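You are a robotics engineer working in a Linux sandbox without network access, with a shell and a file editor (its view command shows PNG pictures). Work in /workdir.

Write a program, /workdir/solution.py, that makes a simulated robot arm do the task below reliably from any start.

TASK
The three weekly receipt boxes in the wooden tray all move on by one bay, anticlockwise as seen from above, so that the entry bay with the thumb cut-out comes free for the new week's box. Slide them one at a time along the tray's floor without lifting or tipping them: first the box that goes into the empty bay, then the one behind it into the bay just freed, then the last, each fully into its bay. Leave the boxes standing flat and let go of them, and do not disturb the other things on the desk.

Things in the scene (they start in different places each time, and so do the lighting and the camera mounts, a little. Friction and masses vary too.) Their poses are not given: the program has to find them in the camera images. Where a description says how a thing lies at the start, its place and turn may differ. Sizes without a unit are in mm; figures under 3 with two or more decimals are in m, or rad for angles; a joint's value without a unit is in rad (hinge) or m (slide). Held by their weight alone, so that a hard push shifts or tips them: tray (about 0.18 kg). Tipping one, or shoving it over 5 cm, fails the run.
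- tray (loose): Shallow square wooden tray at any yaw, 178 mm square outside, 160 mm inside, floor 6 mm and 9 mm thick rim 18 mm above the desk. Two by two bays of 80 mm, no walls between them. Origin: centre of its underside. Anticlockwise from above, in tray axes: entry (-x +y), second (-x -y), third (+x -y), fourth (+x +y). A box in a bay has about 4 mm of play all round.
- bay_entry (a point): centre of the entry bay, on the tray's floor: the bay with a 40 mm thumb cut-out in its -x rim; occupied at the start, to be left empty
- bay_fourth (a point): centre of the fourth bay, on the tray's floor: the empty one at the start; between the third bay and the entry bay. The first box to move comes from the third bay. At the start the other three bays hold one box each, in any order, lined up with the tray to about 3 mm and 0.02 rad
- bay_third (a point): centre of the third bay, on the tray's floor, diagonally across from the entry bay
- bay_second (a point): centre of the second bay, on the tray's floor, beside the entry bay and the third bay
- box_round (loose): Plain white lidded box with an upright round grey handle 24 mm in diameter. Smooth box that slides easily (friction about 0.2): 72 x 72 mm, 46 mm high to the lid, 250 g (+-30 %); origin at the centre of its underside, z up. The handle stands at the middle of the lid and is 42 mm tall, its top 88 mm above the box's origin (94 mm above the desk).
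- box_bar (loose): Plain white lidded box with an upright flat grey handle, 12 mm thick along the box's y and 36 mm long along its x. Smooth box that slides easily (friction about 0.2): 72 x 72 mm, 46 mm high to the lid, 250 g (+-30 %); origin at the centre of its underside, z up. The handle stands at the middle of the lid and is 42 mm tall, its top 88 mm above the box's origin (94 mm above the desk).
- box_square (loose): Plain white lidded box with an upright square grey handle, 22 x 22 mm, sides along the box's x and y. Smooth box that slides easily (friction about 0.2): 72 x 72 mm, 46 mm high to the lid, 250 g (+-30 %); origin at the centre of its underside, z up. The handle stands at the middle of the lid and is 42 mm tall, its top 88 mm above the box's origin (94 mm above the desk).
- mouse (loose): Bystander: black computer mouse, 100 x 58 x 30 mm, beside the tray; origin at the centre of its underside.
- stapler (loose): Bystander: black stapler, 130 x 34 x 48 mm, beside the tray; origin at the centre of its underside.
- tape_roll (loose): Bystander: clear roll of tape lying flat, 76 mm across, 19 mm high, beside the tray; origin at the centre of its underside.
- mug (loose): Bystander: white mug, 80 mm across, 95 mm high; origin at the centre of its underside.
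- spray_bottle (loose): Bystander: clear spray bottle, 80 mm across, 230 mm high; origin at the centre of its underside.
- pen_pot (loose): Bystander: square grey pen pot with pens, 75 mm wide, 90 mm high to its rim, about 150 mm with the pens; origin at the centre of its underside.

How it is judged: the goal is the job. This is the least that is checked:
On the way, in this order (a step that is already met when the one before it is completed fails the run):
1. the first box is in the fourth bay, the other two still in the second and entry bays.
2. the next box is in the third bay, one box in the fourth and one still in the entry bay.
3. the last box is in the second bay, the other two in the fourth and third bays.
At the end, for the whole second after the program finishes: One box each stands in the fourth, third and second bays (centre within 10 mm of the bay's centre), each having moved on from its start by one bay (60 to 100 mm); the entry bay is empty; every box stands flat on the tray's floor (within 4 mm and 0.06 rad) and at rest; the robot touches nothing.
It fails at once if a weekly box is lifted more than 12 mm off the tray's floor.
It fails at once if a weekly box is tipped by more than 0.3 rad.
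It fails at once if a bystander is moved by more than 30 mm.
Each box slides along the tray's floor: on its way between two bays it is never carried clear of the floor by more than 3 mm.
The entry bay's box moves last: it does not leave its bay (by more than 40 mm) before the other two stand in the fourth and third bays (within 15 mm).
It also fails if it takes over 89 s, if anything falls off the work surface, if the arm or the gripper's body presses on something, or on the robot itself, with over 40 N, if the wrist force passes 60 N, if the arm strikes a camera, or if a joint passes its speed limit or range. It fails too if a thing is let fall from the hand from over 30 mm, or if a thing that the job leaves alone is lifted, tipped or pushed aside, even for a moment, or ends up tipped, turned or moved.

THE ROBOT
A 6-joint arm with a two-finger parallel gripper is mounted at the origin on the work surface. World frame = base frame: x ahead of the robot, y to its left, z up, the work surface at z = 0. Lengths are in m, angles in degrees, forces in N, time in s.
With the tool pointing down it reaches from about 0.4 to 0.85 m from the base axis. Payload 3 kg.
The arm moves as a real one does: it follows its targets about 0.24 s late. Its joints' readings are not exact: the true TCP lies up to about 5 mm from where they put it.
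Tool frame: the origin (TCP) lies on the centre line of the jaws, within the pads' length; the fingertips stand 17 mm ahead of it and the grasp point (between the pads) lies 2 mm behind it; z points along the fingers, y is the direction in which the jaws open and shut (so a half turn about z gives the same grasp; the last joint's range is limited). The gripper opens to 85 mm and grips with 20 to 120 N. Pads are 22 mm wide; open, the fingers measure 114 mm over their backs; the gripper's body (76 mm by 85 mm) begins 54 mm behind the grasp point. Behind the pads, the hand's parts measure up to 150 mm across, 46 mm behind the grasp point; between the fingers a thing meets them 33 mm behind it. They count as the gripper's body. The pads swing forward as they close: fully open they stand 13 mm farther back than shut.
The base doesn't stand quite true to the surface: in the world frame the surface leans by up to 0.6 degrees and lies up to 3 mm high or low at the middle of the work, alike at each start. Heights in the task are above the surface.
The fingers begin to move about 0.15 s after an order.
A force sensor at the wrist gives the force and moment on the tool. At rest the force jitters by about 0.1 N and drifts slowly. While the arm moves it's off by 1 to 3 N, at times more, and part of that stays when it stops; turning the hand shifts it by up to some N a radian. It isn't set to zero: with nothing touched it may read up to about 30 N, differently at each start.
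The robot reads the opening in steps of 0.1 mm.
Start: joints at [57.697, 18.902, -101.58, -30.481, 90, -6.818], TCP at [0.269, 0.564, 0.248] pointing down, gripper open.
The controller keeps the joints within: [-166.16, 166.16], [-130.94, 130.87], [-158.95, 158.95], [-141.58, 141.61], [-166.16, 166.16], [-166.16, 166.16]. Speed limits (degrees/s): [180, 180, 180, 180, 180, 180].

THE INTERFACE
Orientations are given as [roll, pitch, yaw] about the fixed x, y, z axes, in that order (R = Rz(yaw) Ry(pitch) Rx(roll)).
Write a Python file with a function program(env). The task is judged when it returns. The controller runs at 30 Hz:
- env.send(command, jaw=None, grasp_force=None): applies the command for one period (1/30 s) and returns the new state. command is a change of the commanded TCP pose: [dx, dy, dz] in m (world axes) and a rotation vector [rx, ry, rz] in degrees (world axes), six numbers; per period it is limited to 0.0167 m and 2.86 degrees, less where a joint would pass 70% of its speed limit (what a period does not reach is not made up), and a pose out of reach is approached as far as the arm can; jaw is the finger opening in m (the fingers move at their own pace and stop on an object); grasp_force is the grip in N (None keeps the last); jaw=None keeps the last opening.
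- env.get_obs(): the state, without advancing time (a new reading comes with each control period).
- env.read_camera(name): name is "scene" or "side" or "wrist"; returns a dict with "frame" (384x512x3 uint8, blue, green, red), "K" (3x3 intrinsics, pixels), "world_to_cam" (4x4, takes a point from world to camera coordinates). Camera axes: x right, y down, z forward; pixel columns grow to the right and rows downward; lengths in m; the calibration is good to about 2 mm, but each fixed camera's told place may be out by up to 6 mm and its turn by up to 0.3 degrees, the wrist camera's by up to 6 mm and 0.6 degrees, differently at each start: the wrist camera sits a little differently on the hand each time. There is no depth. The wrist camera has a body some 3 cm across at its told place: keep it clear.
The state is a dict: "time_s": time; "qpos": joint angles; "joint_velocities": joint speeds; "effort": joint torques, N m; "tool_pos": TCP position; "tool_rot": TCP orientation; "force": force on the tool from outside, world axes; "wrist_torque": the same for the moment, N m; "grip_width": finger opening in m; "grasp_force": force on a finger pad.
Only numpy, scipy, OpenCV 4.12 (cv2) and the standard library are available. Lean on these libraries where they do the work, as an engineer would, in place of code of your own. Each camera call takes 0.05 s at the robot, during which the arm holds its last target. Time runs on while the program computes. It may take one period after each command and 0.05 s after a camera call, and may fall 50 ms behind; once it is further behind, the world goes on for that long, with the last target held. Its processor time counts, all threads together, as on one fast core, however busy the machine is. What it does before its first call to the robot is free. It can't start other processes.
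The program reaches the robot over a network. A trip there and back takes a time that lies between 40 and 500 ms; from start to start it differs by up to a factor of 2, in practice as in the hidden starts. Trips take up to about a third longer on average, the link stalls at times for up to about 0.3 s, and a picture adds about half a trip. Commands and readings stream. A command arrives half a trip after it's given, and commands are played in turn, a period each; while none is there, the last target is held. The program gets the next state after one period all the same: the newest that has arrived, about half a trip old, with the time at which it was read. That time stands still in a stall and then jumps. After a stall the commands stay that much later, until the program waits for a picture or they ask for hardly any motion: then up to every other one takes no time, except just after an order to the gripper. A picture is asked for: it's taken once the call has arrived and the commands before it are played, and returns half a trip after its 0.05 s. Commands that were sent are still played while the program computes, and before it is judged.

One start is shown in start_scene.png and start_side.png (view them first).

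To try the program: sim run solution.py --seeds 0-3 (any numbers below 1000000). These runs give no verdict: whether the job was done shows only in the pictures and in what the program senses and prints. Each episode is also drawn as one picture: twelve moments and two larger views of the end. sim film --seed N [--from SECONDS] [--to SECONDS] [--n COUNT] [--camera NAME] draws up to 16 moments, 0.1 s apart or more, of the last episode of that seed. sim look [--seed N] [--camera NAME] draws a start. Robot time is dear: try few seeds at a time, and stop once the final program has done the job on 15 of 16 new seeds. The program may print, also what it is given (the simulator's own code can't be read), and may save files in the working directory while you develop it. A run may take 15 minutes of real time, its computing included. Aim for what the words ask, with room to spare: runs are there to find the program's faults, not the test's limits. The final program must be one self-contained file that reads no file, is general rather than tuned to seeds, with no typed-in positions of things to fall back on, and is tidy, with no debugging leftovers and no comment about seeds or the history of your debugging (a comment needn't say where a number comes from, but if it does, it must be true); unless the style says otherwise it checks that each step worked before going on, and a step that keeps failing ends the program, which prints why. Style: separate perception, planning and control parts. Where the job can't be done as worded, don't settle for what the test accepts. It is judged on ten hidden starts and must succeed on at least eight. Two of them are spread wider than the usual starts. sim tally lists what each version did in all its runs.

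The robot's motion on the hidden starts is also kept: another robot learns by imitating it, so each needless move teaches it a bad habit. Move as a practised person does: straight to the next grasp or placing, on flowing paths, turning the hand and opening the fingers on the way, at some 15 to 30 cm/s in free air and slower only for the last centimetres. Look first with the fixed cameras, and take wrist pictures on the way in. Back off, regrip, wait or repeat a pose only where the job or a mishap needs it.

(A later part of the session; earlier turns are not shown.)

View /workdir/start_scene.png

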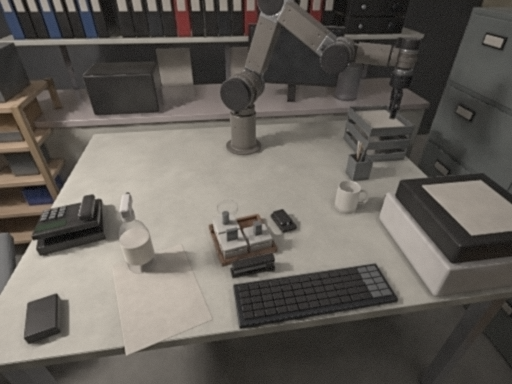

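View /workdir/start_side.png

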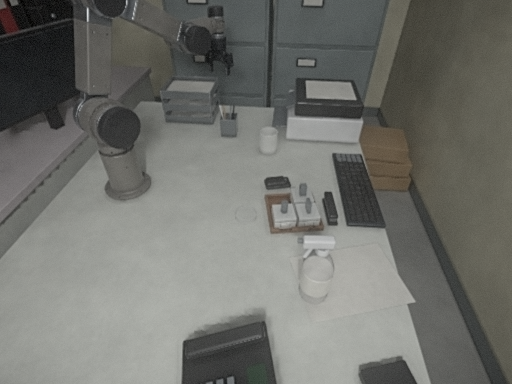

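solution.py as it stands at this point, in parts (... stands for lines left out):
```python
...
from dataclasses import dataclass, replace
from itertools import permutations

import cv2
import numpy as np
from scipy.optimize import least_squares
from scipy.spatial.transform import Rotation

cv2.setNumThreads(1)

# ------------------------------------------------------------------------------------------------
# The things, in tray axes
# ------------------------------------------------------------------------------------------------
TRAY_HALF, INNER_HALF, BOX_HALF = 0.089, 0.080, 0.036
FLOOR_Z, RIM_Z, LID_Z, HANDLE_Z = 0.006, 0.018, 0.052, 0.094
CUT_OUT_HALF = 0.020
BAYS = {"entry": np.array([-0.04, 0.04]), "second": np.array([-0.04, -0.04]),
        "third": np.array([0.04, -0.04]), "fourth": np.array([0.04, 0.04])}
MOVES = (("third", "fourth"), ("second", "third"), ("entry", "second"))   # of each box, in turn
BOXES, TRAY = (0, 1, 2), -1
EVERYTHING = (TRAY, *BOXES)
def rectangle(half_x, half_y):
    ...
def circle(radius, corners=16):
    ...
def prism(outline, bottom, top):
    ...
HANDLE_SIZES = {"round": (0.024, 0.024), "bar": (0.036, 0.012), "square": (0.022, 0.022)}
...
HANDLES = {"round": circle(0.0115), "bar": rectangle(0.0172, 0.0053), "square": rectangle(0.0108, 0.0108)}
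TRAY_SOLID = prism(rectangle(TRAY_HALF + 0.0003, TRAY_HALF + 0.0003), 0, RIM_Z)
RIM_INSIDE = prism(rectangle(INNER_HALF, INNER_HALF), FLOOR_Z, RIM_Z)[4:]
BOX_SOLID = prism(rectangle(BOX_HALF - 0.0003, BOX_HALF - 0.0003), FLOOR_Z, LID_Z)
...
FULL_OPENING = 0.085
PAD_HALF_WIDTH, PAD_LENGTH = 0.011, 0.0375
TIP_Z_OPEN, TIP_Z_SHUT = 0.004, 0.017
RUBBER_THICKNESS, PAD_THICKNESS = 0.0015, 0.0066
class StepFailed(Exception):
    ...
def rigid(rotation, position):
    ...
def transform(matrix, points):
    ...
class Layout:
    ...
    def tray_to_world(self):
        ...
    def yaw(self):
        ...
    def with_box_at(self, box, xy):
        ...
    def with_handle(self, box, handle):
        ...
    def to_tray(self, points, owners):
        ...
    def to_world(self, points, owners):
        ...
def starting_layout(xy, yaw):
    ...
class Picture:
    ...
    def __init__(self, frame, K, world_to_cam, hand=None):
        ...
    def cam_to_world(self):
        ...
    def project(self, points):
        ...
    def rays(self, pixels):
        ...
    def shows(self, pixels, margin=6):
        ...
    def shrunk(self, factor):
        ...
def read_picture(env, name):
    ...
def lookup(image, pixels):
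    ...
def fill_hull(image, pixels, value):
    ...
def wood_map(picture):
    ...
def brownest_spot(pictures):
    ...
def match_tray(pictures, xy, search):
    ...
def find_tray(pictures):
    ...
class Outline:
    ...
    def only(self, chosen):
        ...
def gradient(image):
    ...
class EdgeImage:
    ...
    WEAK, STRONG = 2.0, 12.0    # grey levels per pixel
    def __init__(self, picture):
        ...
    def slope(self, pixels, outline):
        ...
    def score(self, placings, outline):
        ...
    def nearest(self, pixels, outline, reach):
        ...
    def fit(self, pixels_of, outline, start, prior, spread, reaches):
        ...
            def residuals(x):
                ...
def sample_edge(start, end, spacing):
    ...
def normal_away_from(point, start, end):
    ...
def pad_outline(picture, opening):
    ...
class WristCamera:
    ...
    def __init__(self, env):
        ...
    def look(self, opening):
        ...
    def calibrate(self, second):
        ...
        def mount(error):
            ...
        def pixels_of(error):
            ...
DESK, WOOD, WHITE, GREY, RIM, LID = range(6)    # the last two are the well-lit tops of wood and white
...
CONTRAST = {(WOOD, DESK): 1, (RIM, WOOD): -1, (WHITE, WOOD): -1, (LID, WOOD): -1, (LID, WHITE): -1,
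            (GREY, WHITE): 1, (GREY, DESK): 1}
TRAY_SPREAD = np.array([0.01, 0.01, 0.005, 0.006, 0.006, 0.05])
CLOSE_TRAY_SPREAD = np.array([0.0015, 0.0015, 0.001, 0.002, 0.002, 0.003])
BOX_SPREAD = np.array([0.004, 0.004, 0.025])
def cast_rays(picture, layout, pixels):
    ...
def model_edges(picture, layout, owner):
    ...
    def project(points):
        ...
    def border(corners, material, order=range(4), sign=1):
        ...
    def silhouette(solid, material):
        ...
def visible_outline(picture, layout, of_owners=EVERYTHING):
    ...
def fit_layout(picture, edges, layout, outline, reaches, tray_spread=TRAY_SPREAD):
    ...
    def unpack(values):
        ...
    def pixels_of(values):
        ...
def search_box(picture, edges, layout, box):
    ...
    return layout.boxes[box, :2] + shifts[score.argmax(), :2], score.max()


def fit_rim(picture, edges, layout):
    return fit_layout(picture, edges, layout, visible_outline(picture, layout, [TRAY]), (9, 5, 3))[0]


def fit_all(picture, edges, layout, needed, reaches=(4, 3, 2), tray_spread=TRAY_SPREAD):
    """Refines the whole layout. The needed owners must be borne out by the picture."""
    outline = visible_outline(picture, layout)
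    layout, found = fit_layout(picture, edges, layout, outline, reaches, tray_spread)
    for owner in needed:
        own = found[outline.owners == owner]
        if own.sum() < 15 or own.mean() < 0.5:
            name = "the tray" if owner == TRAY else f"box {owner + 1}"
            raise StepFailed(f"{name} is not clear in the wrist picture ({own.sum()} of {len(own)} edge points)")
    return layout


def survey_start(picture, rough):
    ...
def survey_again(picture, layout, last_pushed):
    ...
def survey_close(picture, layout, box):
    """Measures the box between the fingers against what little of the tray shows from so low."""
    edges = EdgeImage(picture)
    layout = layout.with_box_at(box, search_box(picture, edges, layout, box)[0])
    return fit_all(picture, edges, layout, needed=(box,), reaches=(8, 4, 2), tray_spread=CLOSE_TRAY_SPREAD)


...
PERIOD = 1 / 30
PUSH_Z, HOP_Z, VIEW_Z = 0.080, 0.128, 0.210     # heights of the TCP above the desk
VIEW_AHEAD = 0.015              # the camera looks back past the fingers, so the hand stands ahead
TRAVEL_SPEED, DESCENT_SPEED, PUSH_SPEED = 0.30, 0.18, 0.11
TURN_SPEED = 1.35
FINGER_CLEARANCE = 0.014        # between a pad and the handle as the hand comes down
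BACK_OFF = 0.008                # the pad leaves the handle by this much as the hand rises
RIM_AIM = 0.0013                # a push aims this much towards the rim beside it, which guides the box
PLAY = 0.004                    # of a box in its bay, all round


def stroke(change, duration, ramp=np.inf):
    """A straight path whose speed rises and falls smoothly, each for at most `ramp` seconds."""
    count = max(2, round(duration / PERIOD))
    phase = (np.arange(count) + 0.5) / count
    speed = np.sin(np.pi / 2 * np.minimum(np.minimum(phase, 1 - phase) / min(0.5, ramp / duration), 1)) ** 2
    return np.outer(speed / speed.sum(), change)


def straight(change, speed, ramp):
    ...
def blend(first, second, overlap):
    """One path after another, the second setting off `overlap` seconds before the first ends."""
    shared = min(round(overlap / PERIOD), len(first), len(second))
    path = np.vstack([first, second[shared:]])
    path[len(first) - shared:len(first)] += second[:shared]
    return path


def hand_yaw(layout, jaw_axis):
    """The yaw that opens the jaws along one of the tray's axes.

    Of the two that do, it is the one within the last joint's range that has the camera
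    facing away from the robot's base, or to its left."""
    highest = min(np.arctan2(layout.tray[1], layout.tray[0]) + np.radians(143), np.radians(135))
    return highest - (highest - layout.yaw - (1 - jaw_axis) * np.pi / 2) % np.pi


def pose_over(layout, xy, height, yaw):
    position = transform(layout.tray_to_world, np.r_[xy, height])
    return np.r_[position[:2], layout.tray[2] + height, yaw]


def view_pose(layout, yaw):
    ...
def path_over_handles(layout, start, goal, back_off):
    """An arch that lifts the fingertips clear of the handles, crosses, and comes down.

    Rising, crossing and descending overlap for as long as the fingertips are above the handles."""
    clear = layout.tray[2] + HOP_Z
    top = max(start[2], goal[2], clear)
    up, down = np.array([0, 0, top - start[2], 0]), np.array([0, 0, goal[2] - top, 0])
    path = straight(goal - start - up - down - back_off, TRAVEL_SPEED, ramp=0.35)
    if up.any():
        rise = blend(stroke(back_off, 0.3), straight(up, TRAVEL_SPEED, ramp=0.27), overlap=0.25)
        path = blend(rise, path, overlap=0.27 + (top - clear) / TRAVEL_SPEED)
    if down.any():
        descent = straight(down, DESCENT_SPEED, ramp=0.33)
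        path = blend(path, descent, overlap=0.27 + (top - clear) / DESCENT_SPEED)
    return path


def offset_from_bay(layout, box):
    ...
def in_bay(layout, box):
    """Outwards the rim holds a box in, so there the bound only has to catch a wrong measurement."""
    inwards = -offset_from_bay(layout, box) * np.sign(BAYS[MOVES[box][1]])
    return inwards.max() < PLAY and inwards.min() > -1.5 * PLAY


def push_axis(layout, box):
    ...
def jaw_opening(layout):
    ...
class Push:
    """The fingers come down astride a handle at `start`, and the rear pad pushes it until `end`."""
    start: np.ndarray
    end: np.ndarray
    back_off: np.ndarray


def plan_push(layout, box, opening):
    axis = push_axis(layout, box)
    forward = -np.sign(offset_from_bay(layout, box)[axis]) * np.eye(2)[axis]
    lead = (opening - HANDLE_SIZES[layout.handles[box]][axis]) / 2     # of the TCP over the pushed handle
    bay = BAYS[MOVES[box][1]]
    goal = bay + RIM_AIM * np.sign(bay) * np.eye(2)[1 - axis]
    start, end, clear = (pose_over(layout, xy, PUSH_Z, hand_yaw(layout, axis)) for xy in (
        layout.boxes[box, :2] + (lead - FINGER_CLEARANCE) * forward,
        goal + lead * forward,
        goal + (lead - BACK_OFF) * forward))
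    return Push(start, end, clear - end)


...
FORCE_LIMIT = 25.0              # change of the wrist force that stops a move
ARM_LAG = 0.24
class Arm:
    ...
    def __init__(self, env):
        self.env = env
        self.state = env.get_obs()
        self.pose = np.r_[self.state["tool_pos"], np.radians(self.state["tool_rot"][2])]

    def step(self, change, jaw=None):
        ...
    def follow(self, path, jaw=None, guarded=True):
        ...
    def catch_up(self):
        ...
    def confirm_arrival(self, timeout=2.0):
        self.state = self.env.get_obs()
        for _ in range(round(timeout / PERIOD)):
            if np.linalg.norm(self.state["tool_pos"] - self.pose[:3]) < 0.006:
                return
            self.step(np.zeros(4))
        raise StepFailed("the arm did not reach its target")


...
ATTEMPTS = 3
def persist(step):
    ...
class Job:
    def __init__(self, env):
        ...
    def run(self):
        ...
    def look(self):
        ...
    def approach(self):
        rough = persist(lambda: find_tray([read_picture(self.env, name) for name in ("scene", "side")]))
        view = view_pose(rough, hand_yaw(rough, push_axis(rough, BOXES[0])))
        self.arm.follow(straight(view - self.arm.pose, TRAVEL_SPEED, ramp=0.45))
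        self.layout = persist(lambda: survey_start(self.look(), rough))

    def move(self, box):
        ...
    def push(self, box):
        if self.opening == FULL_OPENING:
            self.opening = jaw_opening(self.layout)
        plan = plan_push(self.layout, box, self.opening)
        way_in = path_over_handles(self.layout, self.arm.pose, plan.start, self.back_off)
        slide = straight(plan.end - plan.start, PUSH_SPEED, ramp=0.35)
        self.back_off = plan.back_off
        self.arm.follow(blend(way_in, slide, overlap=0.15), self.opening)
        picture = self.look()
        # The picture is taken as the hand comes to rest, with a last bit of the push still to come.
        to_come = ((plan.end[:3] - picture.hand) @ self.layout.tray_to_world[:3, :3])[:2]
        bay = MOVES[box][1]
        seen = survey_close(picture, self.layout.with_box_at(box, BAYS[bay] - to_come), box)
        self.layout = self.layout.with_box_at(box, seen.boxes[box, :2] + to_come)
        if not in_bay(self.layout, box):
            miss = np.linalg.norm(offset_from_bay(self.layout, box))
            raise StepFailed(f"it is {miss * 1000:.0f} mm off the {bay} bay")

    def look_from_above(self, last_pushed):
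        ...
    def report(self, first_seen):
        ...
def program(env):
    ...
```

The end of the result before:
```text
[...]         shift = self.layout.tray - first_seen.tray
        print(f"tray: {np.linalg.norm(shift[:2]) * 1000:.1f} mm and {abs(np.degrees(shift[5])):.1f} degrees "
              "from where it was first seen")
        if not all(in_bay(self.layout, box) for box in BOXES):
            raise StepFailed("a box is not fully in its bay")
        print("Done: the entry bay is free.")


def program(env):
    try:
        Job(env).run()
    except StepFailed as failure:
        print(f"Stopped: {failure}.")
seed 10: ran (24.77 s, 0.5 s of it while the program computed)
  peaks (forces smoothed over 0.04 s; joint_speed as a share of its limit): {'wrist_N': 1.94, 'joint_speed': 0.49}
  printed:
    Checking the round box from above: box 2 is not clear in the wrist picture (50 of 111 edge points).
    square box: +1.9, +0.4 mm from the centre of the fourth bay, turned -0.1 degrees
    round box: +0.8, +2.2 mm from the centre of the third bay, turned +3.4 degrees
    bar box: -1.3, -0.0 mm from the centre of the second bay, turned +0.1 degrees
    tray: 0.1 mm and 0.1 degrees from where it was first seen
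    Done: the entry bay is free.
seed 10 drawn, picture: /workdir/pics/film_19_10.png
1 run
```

```bash
cd /workdir; python - <<'E'
s=open('solution.py').read()
def rep(a,b):
    global s
    assert a in s,a
    s=s.replace(a,b)
rep('''needed, reaches=(4, 3, 2), tray_spread=TRAY_SPREAD):
    """Refines the whole layout. The needed owners must be borne out by the picture."""''','''needed, share=0.5, reaches=(4, 3, 2), tray_spread=TRAY_SPREAD):
    """Refines the whole layout. The picture must bear out a share of each needed owner's outline."""''')
rep("own.mean() < 0.5","own.mean() < share")
rep("needed=(box,), reaches","needed=(box,), share=0.6, reaches")
a=s.index("def hand_yaw"); b=s.index("def pose_over")
s=s[:a]+'''def hand_yaw(layout, jaw_axis, current):
    """The yaw that opens the jaws along one of the tray's axes.

    Unless the hand is nearly there, it is the one of the two that keeps the last joint within its
    range and turns the camera outwards or to the robot's left, away from the tall bottle."""
    square = layout.yaw + (1 - jaw_axis) * np.pi / 2
    turn = (square - current + np.pi / 2) % np.pi - np.pi / 2
    if abs(turn) < np.radians(10):
        return current + turn
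    highest = min(np.arctan2(layout.tray[1], layout.tray[0]) + np.radians(142), np.radians(135))
    return highest - (highest - square) % np.pi


'''+s[b:]
rep("def plan_push(layout, box, opening):","def plan_push(layout, box, opening, current_yaw):")
rep("hand_yaw(layout, axis))","hand_yaw(layout, axis, current_yaw))")
rep("push_axis(rough, BOXES[0])))","push_axis(rough, BOXES[0]), self.arm.pose[3]))")
rep("plan_push(self.layout, box, self.opening)","plan_push(self.layout, box, self.opening, self.arm.pose[3])")
rep('''        self.pose = np.r_[self.state["tool_pos"], np.radians(self.state["tool_rot"][2])]
''','''        self.pose = self.measured_pose()

    def measured_pose(self):
        return np.r_[self.state["tool_pos"], np.radians(self.state["tool_rot"][2])]
''')
rep('''        raise StepFailed("the arm did not reach''','''        self.pose = self.measured_pose()
        raise StepFailed("the arm did not reach''')
rep("def stroke(change, duration, ramp=np.inf):","def stroke(change, duration, ramp):")
rep("stroke(back_off, 0.3)","stroke(back_off, 0.3, ramp=0.15)")
rep('''    """Outwards the rim holds a box in, so there the bound only has to catch a wrong measurement."""''','''    """Whether a box is within its new bay. On the rim's side the bound only catches wrong measurements."""''')
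rep("cv2.setNumThreads(1)\n","cv2.setNumThreads(1)    # the processor time of all threads counts\n")
open('solution.py','w').write(s)
E
awk 'length>120' solution.py; sed -n 304,445p solution.py; sim run solution.py --seeds 5000-5007
```

```text


# ------------------------------------------------------------------------------------------------
# Perception: the wrist camera's place on the hand
# ------------------------------------------------------------------------------------------------
def pad_outline(picture, opening):
    """The outline of the fully open pads, in tool axes."""
    points, normals = [], []
    front, tip, heel = PAD_HALF_WIDTH, TIP_Z_OPEN, TIP_Z_OPEN - PAD_LENGTH
    face, plate, back = opening / 2 + np.array([0, RUBBER_THICKNESS, PAD_THICKNESS])
    rubber, metal = (0, face, tip - 0.01), (front, (plate + back) / 2, tip - 0.01)
    # Start, end, a point on one side, and +1 if that side is the darker.
    edges = [((front - 0.003, face, tip), (0.002 - front, face, tip), rubber, 1),
             ((-front, face, tip - 0.003), (-front, face, heel + 0.012), rubber, 1),
             ((front, plate, tip - 0.005), (front, plate, heel + 0.002), metal, -1),
             ((front, back, tip - 0.017), (front, back, heel + 0.002), metal, -1),
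             ((front, plate + 0.001, heel), (front, back - 0.001, heel), metal, -1)]
    for side in (-1, 1):
        for *corners, sign in edges:
            corners = np.array(corners) * [1, side, 1]
            start, end, beside = picture.project(corners)
            samples = sample_edge(corners[0], corners[1], 0.001)
            points += list(samples)
            normals += [sign * normal_away_from(beside, start, end)] * len(samples)
    none = np.zeros(len(points), bool)
    return Outline(np.array(points), np.array(normals), by_wood=none, on_handle=none, owners=none)


class WristCamera:
    """Takes wrist pictures, and corrects their told pose by where the pads appear in them."""

    def __init__(self, env):
        """The arm must be at rest with its fingers fully open."""
        self.env = env
        self.first = read_picture(env, "wrist")
        state = env.get_obs()
        tool = rigid(Rotation.from_euler("xyz", state["tool_rot"], degrees=True), state["tool_pos"])
        self.opening = state["grip_width"]
        self.told_tool_to_cam = self.first.world_to_cam @ tool
        self.tool_to_cam = None

    def look(self, opening):
        """The first look, which calibrates the camera, needs the fingers still fully open."""
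        told = read_picture(self.env, "wrist")
        if self.tool_to_cam is None:
            self.calibrate(told)
        tool = told.cam_to_world @ self.told_tool_to_cam
        picture = Picture(told.frame, told.K, self.tool_to_cam @ np.linalg.inv(tool), tool[:3, 3])
        tip = TIP_Z_SHUT - (TIP_Z_SHUT - TIP_Z_OPEN) * (opening / FULL_OPENING) ** 2.5
        inner = opening / 2 - 0.001
        finger = [(0.013, inner, tip + 0.002), (0.013, inner + 0.016, tip + 0.002),
                  (0.018, inner - 0.004, -0.05), (0.018, 0.075, -0.045)]
        for side in (-1, 1):
            corners = np.vstack([np.array(finger) * [x, side, 1] for x in (-1, 1)])
            fill_hull(picture.hidden, picture.project(transform(tool, corners)), 255)
        return picture

    def calibrate(self, second):
        # In the mean of two pictures the pads stay sharp while what lies behind them fades.
        frame = cv2.addWeighted(self.first.frame, 0.5, second.frame, 0.5, 0)
        picture = Picture(frame, second.K, self.told_tool_to_cam)
        edges, outline = EdgeImage(picture), pad_outline(picture, self.opening)
        sparse = outline.only(slice(None, None, 3))

        def mount(error):
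            return rigid(Rotation.from_rotvec(error[3:]), error[:3]) @ self.told_tool_to_cam

        def pixels_of(error):
            pixels = transform(mount(error), outline.points) @ picture.K.T
            return pixels[:, :2] / pixels[:, 2:]

        across, along = np.arange(-0.009, 0.0091, 0.0006), np.arange(-0.006, 0.0061, 0.002)
        shifts = np.stack(np.meshgrid(across, across, along), -1).reshape(-1, 3)
        placings = picture.project(sparse.points[:, None] + shifts @ self.told_tool_to_cam[:3, :3])
        start = np.r_[shifts[edges.score(placings, sparse).argmax()], 0, 0, 0]
        spread = np.full(6, 0.004)
        error, found = edges.fit(pixels_of, outline, start, np.zeros(6), spread, (3, 2, 2))
        if found.mean() < 0.4:
            raise StepFailed(f"the wrist camera does not show the finger pads ({found.mean():.0%} found)")
        self.tool_to_cam = mount(error)


# ------------------------------------------------------------------------------------------------
# Perception: measuring the tray and the boxes in a wrist picture
# ------------------------------------------------------------------------------------------------
DESK, WOOD, WHITE, GREY, RIM, LID = range(6)    # the last two are the well-lit tops of wood and white
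# For a face and what lies behind its edge: +1 where the face is the darker, -1 where it is the lighter.
CONTRAST = {(WOOD, DESK): 1, (RIM, WOOD): -1, (WHITE, WOOD): -1, (LID, WOOD): -1, (LID, WHITE): -1,
            (GREY, WHITE): 1, (GREY, DESK): 1}
TRAY_SPREAD = np.array([0.01, 0.01, 0.005, 0.006, 0.006, 0.05])
CLOSE_TRAY_SPREAD = np.array([0.0015, 0.0015, 0.001, 0.002, 0.002, 0.003])
BOX_SPREAD = np.array([0.004, 0.004, 0.025])


def cast_rays(picture, layout, pixels):
    """The material, the owner and the camera depth of what the layout puts at each pixel."""
    blocks = [((-TRAY_HALF, -TRAY_HALF, 0), (TRAY_HALF, TRAY_HALF, FLOOR_Z), WOOD, TRAY)]
    wall = np.array([(INNER_HALF, -TRAY_HALF, 0), (TRAY_HALF, TRAY_HALF, RIM_Z)])
    for corners in (wall, wall[:, [1, 0, 2]], wall * [-1, 1, 1], wall[:, [1, 0, 2]] * [1, -1, 1]):
        blocks.append((*corners, WOOD, TRAY))
    for box, (x, y, _) in enumerate(layout.boxes):
        handle = prism(HANDLES[layout.handles[box]], LID_Z, HANDLE_Z)
        for solid, material in ((BOX_SOLID, WHITE), (handle, GREY)):
            blocks.append((solid.min(0) + [x, y, 0], solid.max(0) + [x, y, 0], material, box))
    low, high, materials, owners = map(np.array, zip(*blocks))
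    to_tray = np.linalg.inv(layout.tray_to_world)
    eye = transform(to_tray, picture.cam_to_world[:3, 3])
    rays = (picture.rays(pixels) @ to_tray[:3, :3].T)[:, None] + 1e-12
    a, b = (low - eye) / rays, (high - eye) / rays
    enter, leave = np.minimum(a, b).max(2), np.maximum(a, b).min(2)
    depths = np.where(enter < leave, enter, np.inf)
    first, depth = depths.argmin(1), depths.min(1)
    hit = np.isfinite(depth)
    return np.where(hit, materials[first], DESK), np.where(hit, owners[first], TRAY), depth


def model_edges(picture, layout, owner):
    """The owner's edges that make dependable lines in a picture: start, end, normal and material.

    The normal points away from the face that the edge bounds."""
    def project(points):
        return picture.project(layout.to_world(points, np.full(len(points), owner)))

    def border(corners, material, order=range(4), sign=1):
        pixels = project(corners)
        return [(corners[a], corners[b], sign * normal_away_from(pixels.mean(0), pixels[a], pixels[b]), material)
                for a, b in zip(order, np.roll(order, 1))]

    def silhouette(solid, material):
        return border(solid, material, cv2.convexHull(project(solid).astype(np.float32), returnPoints=False)[:, 0])

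    if owner == TRAY:
        return border(TRAY_SOLID[4:], WOOD) + border(RIM_INSIDE, RIM, sign=-1)
    walls = [edge for edge in silhouette(BOX_SOLID, WHITE) if min(edge[0][2], edge[1][2]) < LID_Z]
    handle = prism(HANDLES[layout.handles[owner]], LID_Z, HANDLE_Z)
    return border(BOX_SOLID[4:], LID) + walls + silhouette(handle, GREY)


def visible_outline(picture, layout, of_owners=EVERYTHING):
    """The points on the things' edges that stand out against what the layout puts behind them."""
    rows = [(point, owner, normal, material) for owner in of_owners
            for start, end, normal, material in model_edges(picture, layout, owner)
seed 5000: ran (19.14 s, 0.44 s of it while the program computed)
  peaks (forces smoothed over 0.04 s; joint_speed as a share of its limit): {'wrist_N': 2.48, 'joint_speed': 0.41}
  printed:
    round box: -1.1, +0.1 mm from the centre of the fourth bay, turned +1.6 degrees
    square box: +0.8, +0.7 mm from the centre of the third bay, turned +0.1 degrees
    bar box: -0.7, +0.3 mm from the centre of the second bay, turned +0.0 degrees
    tray: 0.1 mm and 0.0 degrees from where it was first seen
    Done: the entry bay is free.
seed 5001: ran (19.0 s, 0.46 s of it while the program computed)
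  peaks (forces smoothed over 0.04 s; joint_speed as a share of its limit): {'wrist_N': 1.69, 'joint_speed': 0.5}
  printed:
    round box: +0.9, -0.5 mm from the centre of the fourth bay, turned +3.5 degrees
    bar box: -0.1, +1.1 mm from the centre of the third bay, turned -0.2 degrees
    square box: +0.1, -0.9 mm from the centre of the second bay, turned -0.1 degrees
    tray: 0.2 mm and 0.0 degrees from where it was first seen
    Done: the entry bay is free.
seed 5002: ran (20.61 s, 0.46 s of it while the program computed)
  peaks (forces smoothed over 0.04 s; joint_speed as a share of its limit): {'wrist_N': 1.74, 'joint_speed': 0.47}
  printed:
    round box: +0.0, +1.0 mm from the centre of the fourth bay, turned +2.4 degrees
    bar box: +1.9, +1.7 mm from the centre of the third bay, turned +0.2 degrees
    square box: -0.5, +0.4 mm from the centre of the second bay, turned +0.1 degrees
    tray: 0.3 mm and 0.1 degrees from where it was first seen
    Done: the entry bay is free.
seed 5003: ran (19.92 s, 0.44 s of it while the program computed)
  peaks (forces smoothed over 0.04 s; joint_speed as a share of its limit): {'wrist_N': 2.43, 'joint_speed': 0.45}
  printed:
    round box: -3.3, +0.8 mm from the centre of the fourth bay, turned +2.5 degrees
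    square box: +1.5, +0.9 mm from the centre of the third bay, turned +0.0 degrees
    bar box: +1.2, +0.4 mm from the centre of the second bay, turned +0.1 degrees
    tray: 0.4 mm and 0.0 degrees from where it was first seen
    Done: the entry bay is free.
seed 5004: ran (19.69 s, 0.47 s of it while the program computed)
  peaks (forces smoothed over 0.04 s; joint_speed as a share of its limit): {'wrist_N': 2.5, 'joint_speed': 0.45}
  printed:
    square box: +3.6, -0.2 mm from the centre of the fourth bay, turned +0.1 degrees
    round box: -1.1, +2.5 mm from the centre of the third bay, turned +2.0 degrees
    bar box: -1.5, -1.0 mm from the centre of the second bay, turned -0.2 degrees
    tray: 0.1 mm and 0.0 degrees from where it was first seen
    Done: the entry bay is free.
seed 5005: ran (20.2 s, 0.57 s of it while the program computed)
  peaks (forces smoothed over 0.04 s; joint_speed as a share of its limit): {'wrist_N': 1.75, 'joint_speed': 0.49}
  printed:
    round box: +2.2, +0.1 mm from the centre of the fourth bay, turned +2.8 degrees
    square box: +0.4, +1.5 mm from the centre of the third bay, turned +0.2 degrees
    bar box: +0.4, -0.6 mm from the centre of the second bay, turned +0.5 degrees
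    tray: 0.2 mm and 0.2 degrees from where it was first seen
    Done: the entry bay is free.
seed 5006: ran (20.47 s, 0.6 s of it while the program computed)
  peaks (forces smoothed over 0.04 s; joint_speed as a share of its limit): {'wrist_N': 1.97, 'joint_speed': 0.48}
  printed:
    square box: +1.3, -0.6 mm from the centre of the fourth bay, turned +0.1 degrees
    round box: -0.4, -0.7 mm from the centre of the third bay, turned +3.6 degrees
    bar box: +0.5, -0.8 mm from the centre of the second bay, turned +0.3 degrees
    tray: 0.3 mm and 0.0 degrees from where it was first seen
    Done: the entry bay is free.
seed 5007: ran (18.77 s, 0.44 s of it while the program computed)
  peaks (forces smoothed over 0.04 s; joint_speed as a share of its limit): {'wrist_N': 1.87, 'joint_speed': 0.5}
  printed:
    bar box: +1.7, +0.5 mm from the centre of the fourth bay, turned +0.2 degrees
    square box: +0.1, +1.5 mm from the centre of the third bay, turned +0.4 degrees
    round box: -0.1, +0.3 mm from the centre of the second bay, turned +3.8 degrees
    tray: 0.2 mm and 0.3 degrees from where it was first seen
    Done: the entry bay is free.
seed 5000 drawn, picture: /workdir/pics/film_27_5000.png
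seed 5001 drawn, picture: /workdir/pics/film_27_5001.png
seed 5002 drawn, picture: /workdir/pics/film_27_5002.png
seed 5003 drawn, picture: /workdir/pics/film_27_5003.png
seed 5004 drawn, picture: /workdir/pics/film_27_5004.png
seed 5005 drawn, picture: /workdir/pics/film_27_5005.png
seed 5006 drawn, picture: /workdir/pics/film_27_5006.png
seed 5007 drawn, picture: /workdir/pics/film_27_5007.png
8 run
```

```bash
cd /workdir; cp solution.py exp.py; cat >> exp.py <<'E'

def plan_push(layout, box, opening, current_yaw):
    axis = push_axis(layout, box)
    forward = -np.sign(offset_from_bay(layout, box)[axis]) * np.eye(2)[axis]
    skew = np.radians(-15) if layout.handles[box]=="round" else 0
    n = Rotation.from_euler("z",skew).as_matrix()[:2,:2]@forward
    lead = (opening - HANDLE_SIZES[layout.handles[box]][axis]*np.cos(skew)) / 2 * n
    bay = BAYS[MOVES[box][1]]
    goal = bay + RIM_AIM * np.sign(bay) * np.eye(2)[1 - axis]
    start, end, clear = (pose_over(layout, xy, PUSH_Z, hand_yaw(layout, axis, current_yaw)+skew) for xy in (
        layout.boxes[box, :2] + lead - FINGER_CLEARANCE * forward, goal + lead, goal + lead - BACK_OFF * forward))
    return Push(start, end, clear - end)
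E
sim run exp.py --seeds 5006,5007
```

```text
seed 5006: ran (20.08 s, 0.45 s of it while the program computed)
  peaks (forces smoothed over 0.04 s; joint_speed as a share of its limit): {'wrist_N': 1.56, 'joint_speed': 0.48}
  printed:
    square box: +1.4, -0.6 mm from the centre of the fourth bay, turned +0.1 degrees
    round box: +0.2, -2.0 mm from the centre of the third bay, turned -3.0 degrees
    bar box: +0.1, -0.9 mm from the centre of the second bay, turned +0.6 degrees
    tray: 0.4 mm and 0.1 degrees from where it was first seen
    Done: the entry bay is free.
seed 5007: ran (18.92 s, 0.44 s of it while the program computed)
  peaks (forces smoothed over 0.04 s; joint_speed as a share of its limit): {'wrist_N': 1.87, 'joint_speed': 0.5}
  printed:
    bar box: +1.4, +0.4 mm from the centre of the fourth bay, turned +0.4 degrees
    square box: -0.4, +1.3 mm from the centre of the third bay, turned +0.3 degrees
    round box: -2.0, -0.4 mm from the centre of the second bay, turned -2.8 degrees
    tray: 0.4 mm and 0.4 degrees from where it was first seen
    Done: the entry bay is free.
seed 5006 drawn, picture: /workdir/pics/film_29_5006.png
seed 5007 drawn, picture: /workdir/pics/film_29_5007.png
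2 run
```

```bash
cd /workdir; python - <<'E'
s=open('solution.py').read()
def rep(a,b):
    global s
    assert a in s,a
    s=s.replace(a,b)
a=s.index("def plan_push"); b=s.index("    return Push(start, end, clear - end)")
s=s[:a]+'''def plan_push(layout, box, opening, current_yaw):
    axis, handle, bay = push_axis(layout, box), layout.handles[box], BAYS[MOVES[box][1]]
    forward = -np.sign(offset_from_bay(layout, box)[axis]) * np.eye(2)[axis]
    skew = ROUND_SKEW if handle == "round" else 0.0
    pad_normal = np.cos(skew) * forward + np.sin(skew) * np.array([-forward[1], forward[0]])
    lead = (opening - HANDLE_SIZES[handle][axis]) / 2 * pad_normal     # of the TCP over the pushed handle
    goal = bay + RIM_AIM * np.sign(bay) * np.eye(2)[1 - axis]
    yaw = hand_yaw(layout, axis, current_yaw) + skew
    start, end, clear = (pose_over(layout, xy + lead, PUSH_Z, yaw) for xy in (
        layout.boxes[box, :2] - FINGER_CLEARANCE * forward, goal, goal - BACK_OFF * forward))
'''+s[b:]
rep("PLAY = 0.004 ","ROUND_SKEW = np.radians(-6.5)   # a pad square to the round handle lets its box turn anticlockwise\nPLAY = 0.004 ")
rep("        finger = [(0.013","        # Corners of a finger and its linkage, with a margin.\n        finger = [(0.013")
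open('solution.py','w').write(s)
E
sim run solution.py --seeds 7000-7007 | grep -v drawn
```

```text
seed 7000: ran (19.13 s, 0.42 s of it while the program computed)
  peaks (forces smoothed over 0.04 s; joint_speed as a share of its limit): {'wrist_N': 2.08, 'joint_speed': 0.48}
  printed:
    bar box: +1.1, +0.7 mm from the centre of the fourth bay, turned +0.1 degrees
    square box: +3.2, -0.7 mm from the centre of the third bay, turned -0.2 degrees
    round box: -1.7, +0.6 mm from the centre of the second bay, turned +0.4 degrees
    tray: 0.5 mm and 0.0 degrees from where it was first seen
    Done: the entry bay is free.
seed 7001: ran (19.46 s, 0.42 s of it while the program computed)
  peaks (forces smoothed over 0.04 s; joint_speed as a share of its limit): {'wrist_N': 2.25, 'joint_speed': 0.5}
  printed:
    square box: +0.7, -0.1 mm from the centre of the fourth bay, turned +0.3 degrees
    round box: +0.6, +0.9 mm from the centre of the third bay, turned -1.2 degrees
    bar box: +1.0, -0.9 mm from the centre of the second bay, turned +0.4 degrees
    tray: 0.3 mm and 0.1 degrees from where it was first seen
    Done: the entry bay is free.
seed 7002: ran (18.98 s, 0.47 s of it while the program computed)
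  peaks (forces smoothed over 0.04 s; joint_speed as a share of its limit): {'wrist_N': 1.71, 'joint_speed': 0.46}
  printed:
    round box: +4.3, -0.3 mm from the centre of the fourth bay, turned +0.1 degrees
    bar box: -0.5, +0.9 mm from the centre of the third bay, turned -0.2 degrees
    square box: -1.8, -0.2 mm from the centre of the second bay, turned -0.0 degrees
    tray: 0.1 mm and 0.0 degrees from where it was first seen
    Done: the entry bay is free.
seed 7003: ran (18.81 s, 0.5 s of it while the program computed)
  peaks (forces smoothed over 0.04 s; joint_speed as a share of its limit): {'wrist_N': 1.86, 'joint_speed': 0.41}
  printed:
    bar box: +0.4, +0.9 mm from the centre of the fourth bay, turned +0.0 degrees
    square box: +0.5, -0.3 mm from the centre of the third bay, turned -0.0 degrees
    round box: -1.7, +1.0 mm from the centre of the second bay, turned +0.4 degrees
    tray: 0.1 mm and 0.0 degrees from where it was first seen
    Done: the entry bay is free.
seed 7004: ran (20.07 s, 0.48 s of it while the program computed)
  peaks (forces smoothed over 0.04 s; joint_speed as a share of its limit): {'wrist_N': 2.0, 'joint_speed': 0.47}
  printed:
    round box: -0.8, +0.4 mm from the centre of the fourth bay, turned -0.4 degrees
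    square box: +1.7, -1.9 mm from the centre of the third bay, turned +0.2 degrees
    bar box: -1.4, -0.1 mm from the centre of the second bay, turned +0.1 degrees
    tray: 0.4 mm and 0.0 degrees from where it was first seen
    Done: the entry bay is free.
seed 7005: ran (17.58 s, 0.46 s of it while the program computed)
  peaks (forces smoothed over 0.04 s; joint_speed as a share of its limit): {'wrist_N': 1.63, 'joint_speed': 0.43}
  printed:
    round box: +3.5, -0.8 mm from the centre of the fourth bay, turned +1.4 degrees
    square box: -0.2, +0.8 mm from the centre of the third bay, turned -0.0 degrees
    bar box: -0.5, -1.0 mm from the centre of the second bay, turned -0.0 degrees
    tray: 0.8 mm and 0.2 degrees from where it was first seen
    Done: the entry bay is free.
seed 7006: ran (20.09 s, 0.45 s of it while the program computed)
  peaks (forces smoothed over 0.04 s; joint_speed as a share of its limit): {'wrist_N': 1.56, 'joint_speed': 0.48}
  printed:
    square box: +0.8, +0.6 mm from the centre of the fourth bay, turned +0.2 degrees
    round box: -2.4, -0.9 mm from the centre of the third bay, turned -0.0 degrees
    bar box: +1.2, -0.1 mm from the centre of the second bay, turned +0.3 degrees
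    tray: 1.3 mm and 0.1 degrees from where it was first seen
    Done: the entry bay is free.
seed 7007: ran (17.83 s, 0.41 s of it while the program computed)
  peaks (forces smoothed over 0.04 s; joint_speed as a share of its limit): {'wrist_N': 2.59, 'joint_speed': 0.48}
  printed:
    round box: -0.6, -0.1 mm from the centre of the fourth bay, turned -0.1 degrees
    bar box: -0.6, -1.4 mm from the centre of the third bay, turned +0.7 degrees
    square box: +2.0, -0.8 mm from the centre of the second bay, turned +0.3 degrees
    tray: 0.7 mm and 0.1 degrees from where it was first seen
    Done: the entry bay is free.
8 run
```

```bash
cd /workdir; sim run solution.py --seeds 7008-7015 | grep -v drawn; sim tally | tail -4; python -c "
import cv2,glob,numpy as np
ims=[cv2.resize(cv2.imread(sorted(glob.glob(f'pics/film_*_{s}.png'))[-1])[675:,:600],(480,360),interpolation=cv2.INTER_AREA) for s in range(7000,7016)]
cv2.imwrite('data/m.png',np.vstack([np.hstack(ims[i:i+4]) for i in range(0,16,4)]))"; sim film --seed 7002 --from 6 --to 12 --n 16 --camera wrist
```

View /workdir/data/m.png

```text
seed 7008: ran (17.84 s, 0.46 s of it while the program computed)
  peaks (forces smoothed over 0.04 s; joint_speed as a share of its limit): {'wrist_N': 1.96, 'joint_speed': 0.42}
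  printed:
    round box: -1.5, +0.6 mm from the centre of the fourth bay, turned -1.5 degrees
    square box: +2.5, +0.2 mm from the centre of the third bay, turned -0.1 degrees
    bar box: +3.0, -0.5 mm from the centre of the second bay, turned +0.4 degrees
    tray: 0.2 mm and 0.2 degrees from where it was first seen
    Done: the entry bay is free.
seed 7009: ran (18.69 s, 0.43 s of it while the program computed)
  peaks (forces smoothed over 0.04 s; joint_speed as a share of its limit): {'wrist_N': 2.09, 'joint_speed': 0.5}
  printed:
    bar box: +2.2, -0.1 mm from the centre of the fourth bay, turned +0.0 degrees
    round box: -0.8, +0.9 mm from the centre of the third bay, turned +0.5 degrees
    square box: -0.7, -0.6 mm from the centre of the second bay, turned +0.8 degrees
    tray: 0.3 mm and 0.0 degrees from where it was first seen
    Done: the entry bay is free.
seed 7010: ran (19.9 s, 0.42 s of it while the program computed)
  peaks (forces smoothed over 0.04 s; joint_speed as a share of its limit): {'wrist_N': 2.55, 'joint_speed': 0.49}
  printed:
    bar box: +3.5, -0.3 mm from the centre of the fourth bay, turned -0.2 degrees
    round box: +0.6, +1.5 mm from the centre of the third bay, turned -1.0 degrees
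    square box: -0.3, -0.8 mm from the centre of the second bay, turned +0.8 degrees
    tray: 0.8 mm and 0.0 degrees from where it was first seen
    Done: the entry bay is free.
seed 7011: ran (19.32 s, 0.42 s of it while the program computed)
  peaks (forces smoothed over 0.04 s; joint_speed as a share of its limit): {'wrist_N': 2.19, 'joint_speed': 0.47}
  printed:
    square box: +0.4, -0.5 mm from the centre of the fourth bay, turned -0.4 degrees
    bar box: -0.1, -1.2 mm from the centre of the third bay, turned -0.4 degrees
    round box: +0.2, -0.1 mm from the centre of the second bay, turned -1.3 degrees
    tray: 0.2 mm and 0.0 degrees from where it was first seen
    Done: the entry bay is free.
seed 7012: ran (19.15 s, 0.51 s of it while the program computed)
  peaks (forces smoothed over 0.04 s; joint_speed as a share of its limit): {'wrist_N': 2.58, 'joint_speed': 0.49}
  printed:
    bar box: +0.5, +0.9 mm from the centre of the fourth bay, turned +0.2 degrees
    square box: +1.8, +2.1 mm from the centre of the third bay, turned -0.1 degrees
    round box: -1.4, +0.4 mm from the centre of the second bay, turned +0.7 degrees
    tray: 0.1 mm and 0.1 degrees from where it was first seen
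    Done: the entry bay is free.
seed 7013: ran (18.09 s, 0.48 s of it while the program computed)
  peaks (forces smoothed over 0.04 s; joint_speed as a share of its limit): {'wrist_N': 2.59, 'joint_speed': 0.47}
  printed:
    round box: -0.3, +0.9 mm from the centre of the fourth bay, turned -1.1 degrees
    bar box: +2.5, -1.0 mm from the centre of the third bay, turned -0.0 degrees
    square box: -1.1, +0.2 mm from the centre of the second bay, turned -0.1 degrees
    tray: 0.1 mm and 0.0 degrees from where it was first seen
    Done: the entry bay is free.
seed 7014: ran (19.7 s, 0.44 s of it while the program computed)
  peaks (forces smoothed over 0.04 s; joint_speed as a share of its limit): {'wrist_N': 1.81, 'joint_speed': 0.49}
  printed:
    bar box: -1.1, -0.2 mm from the centre of the fourth bay, turned +0.3 degrees
    round box: -0.6, -1.0 mm from the centre of the third bay, turned -0.3 degrees
    square box: +1.8, -0.4 mm from the centre of the second bay, turned +0.0 degrees
    tray: 0.0 mm and 0.0 degrees from where it was first seen
    Done: the entry bay is free.
seed 7015: ran (20.02 s, 0.47 s of it while the program computed)
  peaks (forces smoothed over 0.04 s; joint_speed as a share of its limit): {'wrist_N': 1.97, 'joint_speed': 0.43}
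  printed:
    round box: +0.7, +0.5 mm from the centre of the fourth bay, turned -1.5 degrees
    square box: +1.4, +2.4 mm from the centre of the third bay, turned +0.1 degrees
    bar box: -0.4, -0.1 mm from the centre of the second bay, turned +0.1 degrees
    tray: 0.3 mm and 0.0 degrees from where it was first seen
    Done: the entry bay is free.
8 run
version 7, fault.py: 1 runs, on seeds 10; peak wrist force 2 N, highest fall 0 mm, largest shift of a thing to be left alone 0 mm
version 8, solution.py: 8 runs, on seeds 5000-5007; peak wrist force 2 N, highest fall 0 mm, largest shift of a thing to be left alone 0 mm
version 9, exp.py: 2 runs, on seeds 5006-5007; peak wrist force 2 N, highest fall 0 mm, largest shift of a thing to be left alone 0 mm
version 10, solution.py as it stands: 16 runs, on seeds 7000-7015; peak wrist force 3 N, highest fall 0 mm, largest shift of a thing to be left alone 0 mm
picture: /workdir/pics/part_0_7002.png
```

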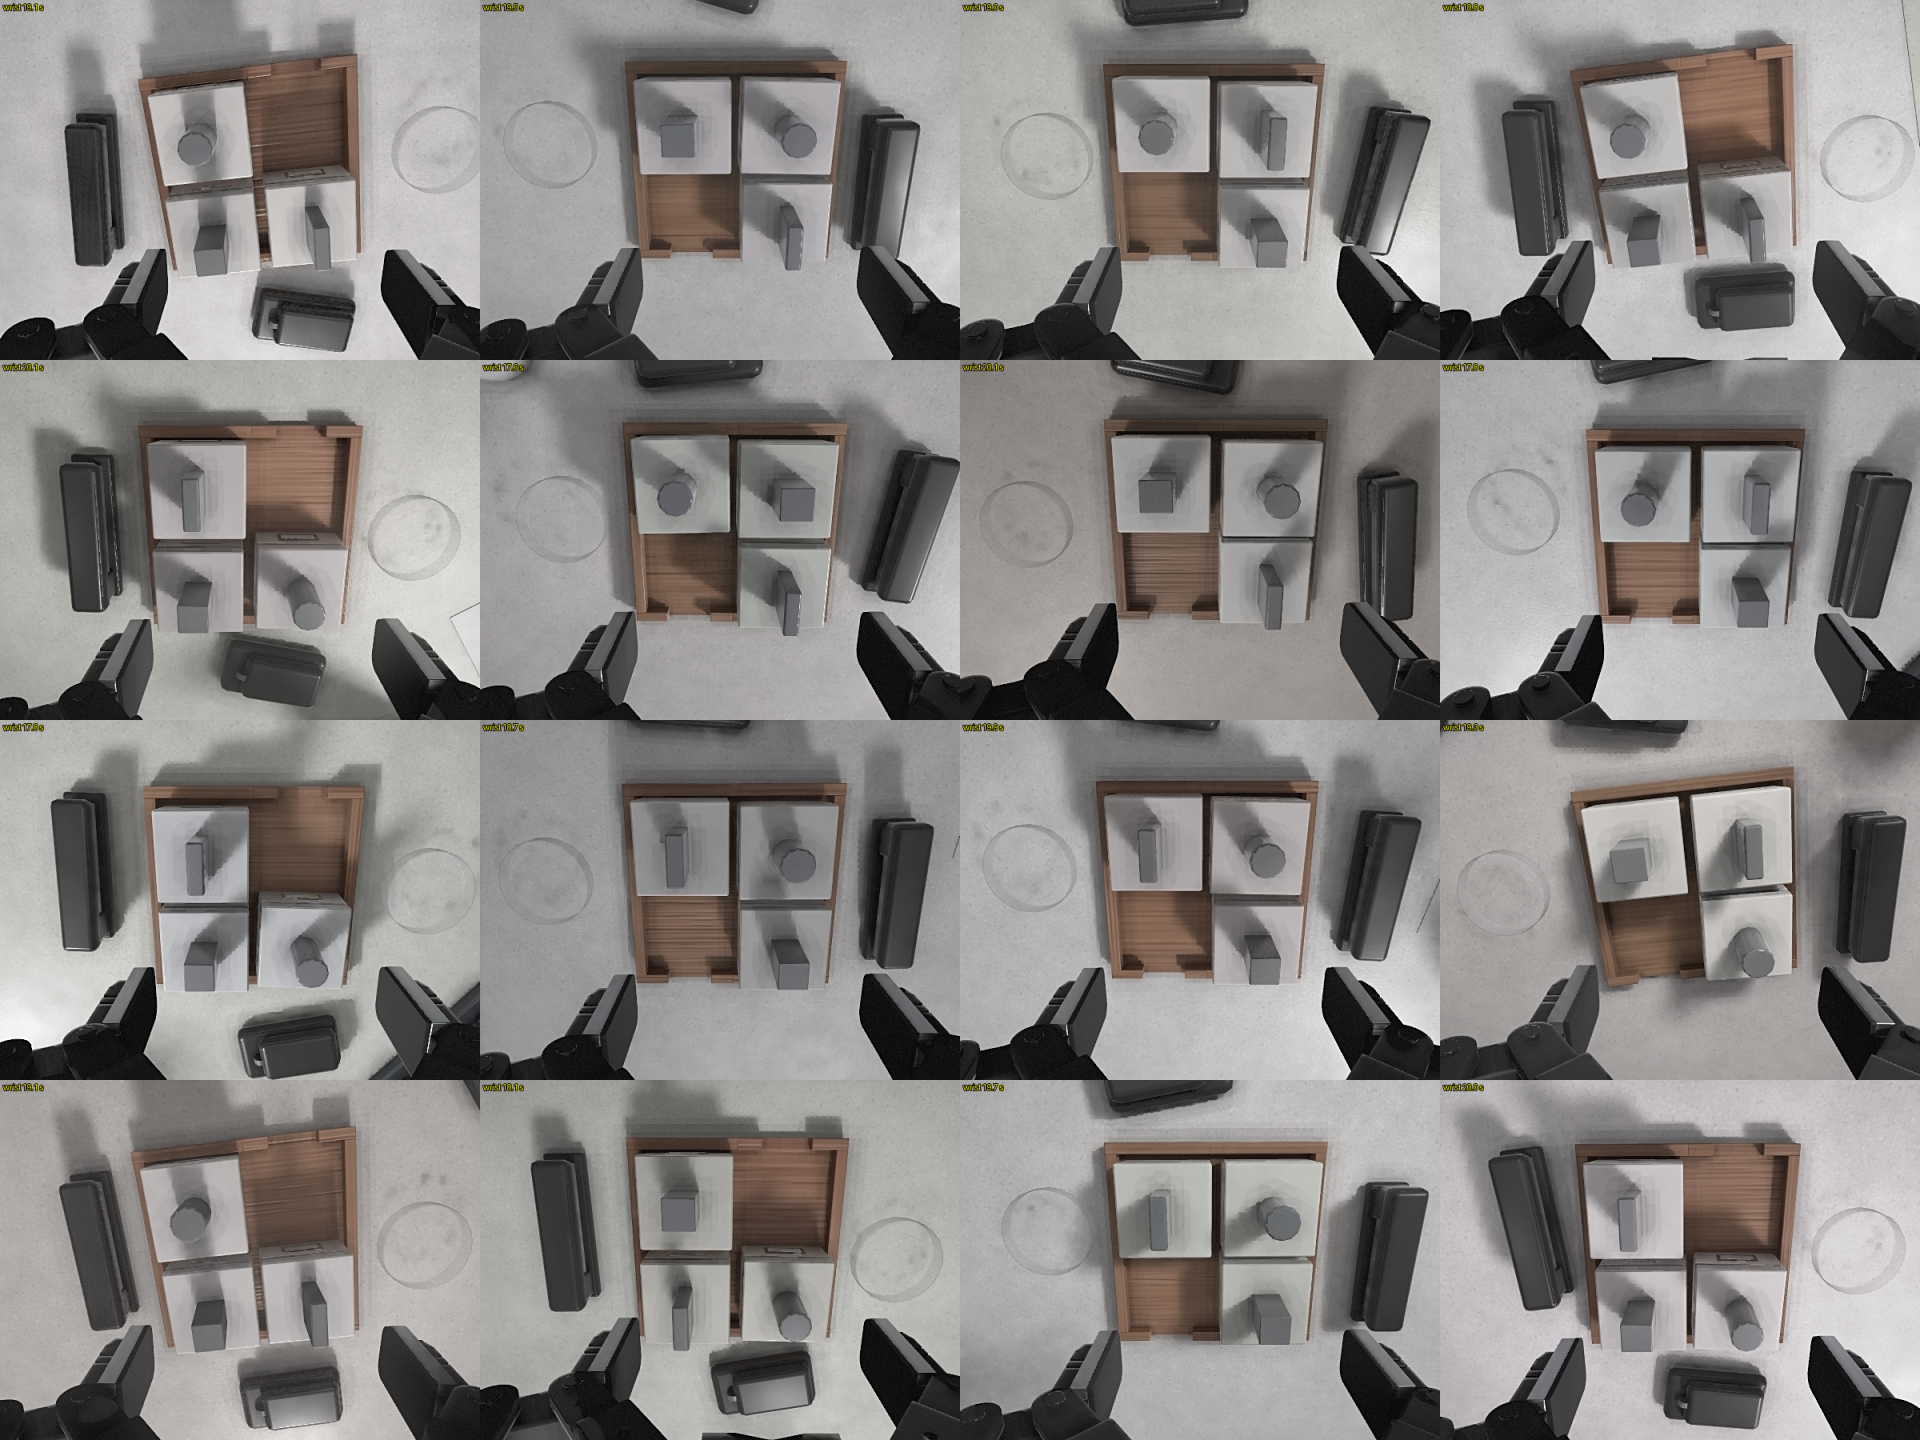

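View /workdir/pics/part_0_7002.png

```bash
cd /workdir; sim tally; grep -nE "open\(|pickle|seed|MIX" solution.py; mkdir -p dev; mv a[0-9]*.py coarse.py probe.py rec.py dev.py exp.py fault.py dev/; ls
```

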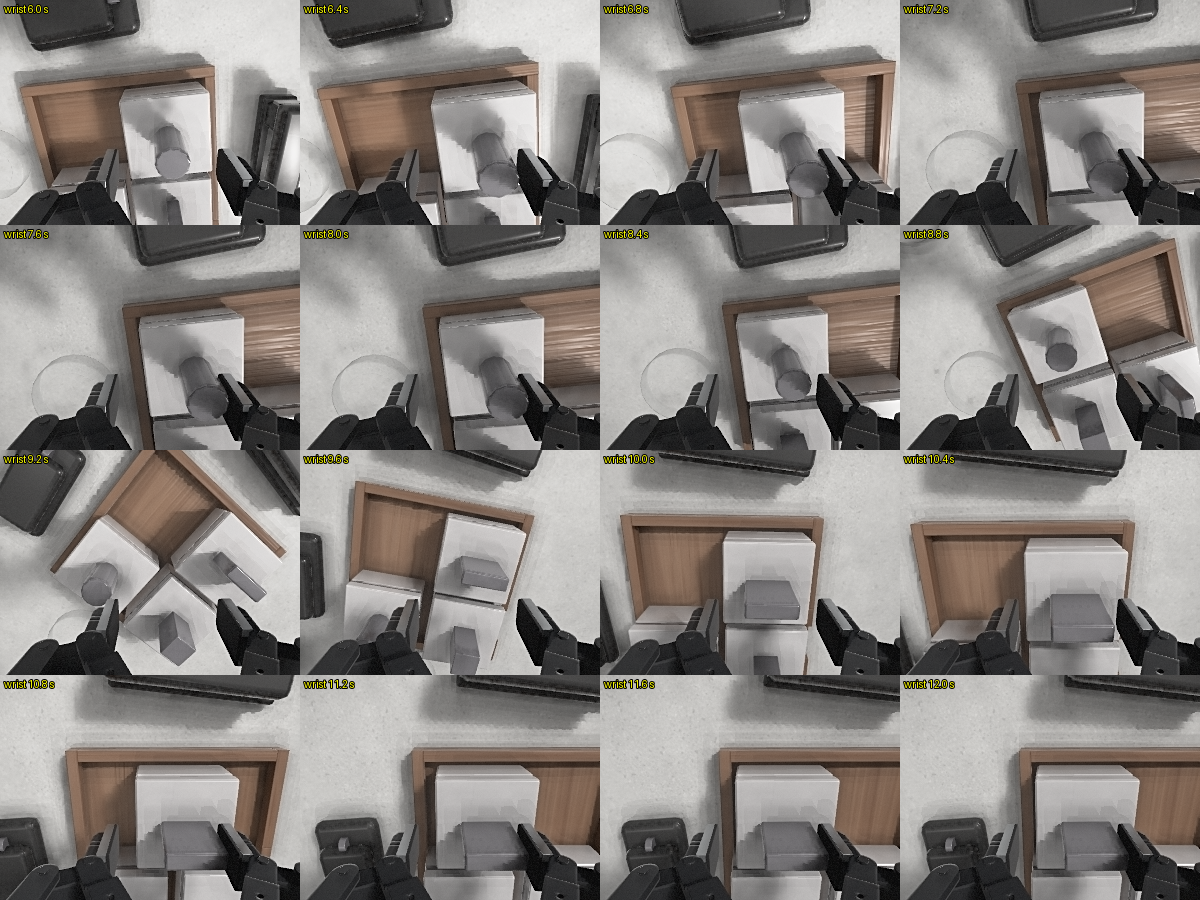

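```text
version 1, probe.py: 1 runs, on seeds 0; peak wrist force 0 N, highest fall 0 mm, largest shift of a thing to be left alone 0 mm
version 2, probe.py: 3 runs, on seeds 0,3,7; peak wrist force 1 N, highest fall 0 mm, largest shift of a thing to be left alone 0 mm
version 3, dev.py: 2 runs, on seeds 1-2; peak wrist force 48 N, highest fall 0 mm, largest shift of a thing to be left alone 0 mm
version 4, dev.py: 2 runs, on seeds 1-2; peak wrist force 3 N, highest fall 0 mm, largest shift of a thing to be left alone 0 mm
version 5, dev.py: 6 runs, on seeds 4-9; peak wrist force 3 N, highest fall 0 mm, largest shift of a thing to be left alone 0 mm
version 6, dev.py: 4 runs, on seeds 125,127,130,132; peak wrist force 2 N, highest fall 0 mm, largest shift of a thing to be left alone 0 mm
version 7, fault.py: 1 runs, on seeds 10; peak wrist force 2 N, highest fall 0 mm, largest shift of a thing to be left alone 0 mm
version 8, solution.py: 8 runs, on seeds 5000-5007; peak wrist force 2 N, highest fall 0 mm, largest shift of a thing to be left alone 0 mm
version 9, exp.py: 2 runs, on seeds 5006-5007; peak wrist force 2 N, highest fall 0 mm, largest shift of a thing to be left alone 0 mm
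version 10, solution.py as it stands: 16 runs, on seeds 7000-7015; peak wrist force 3 N, highest fall 0 mm, largest shift of a thing to be left alone 0 mm
data
dev
pics
solution.py
start_scene.png
start_side.png
```

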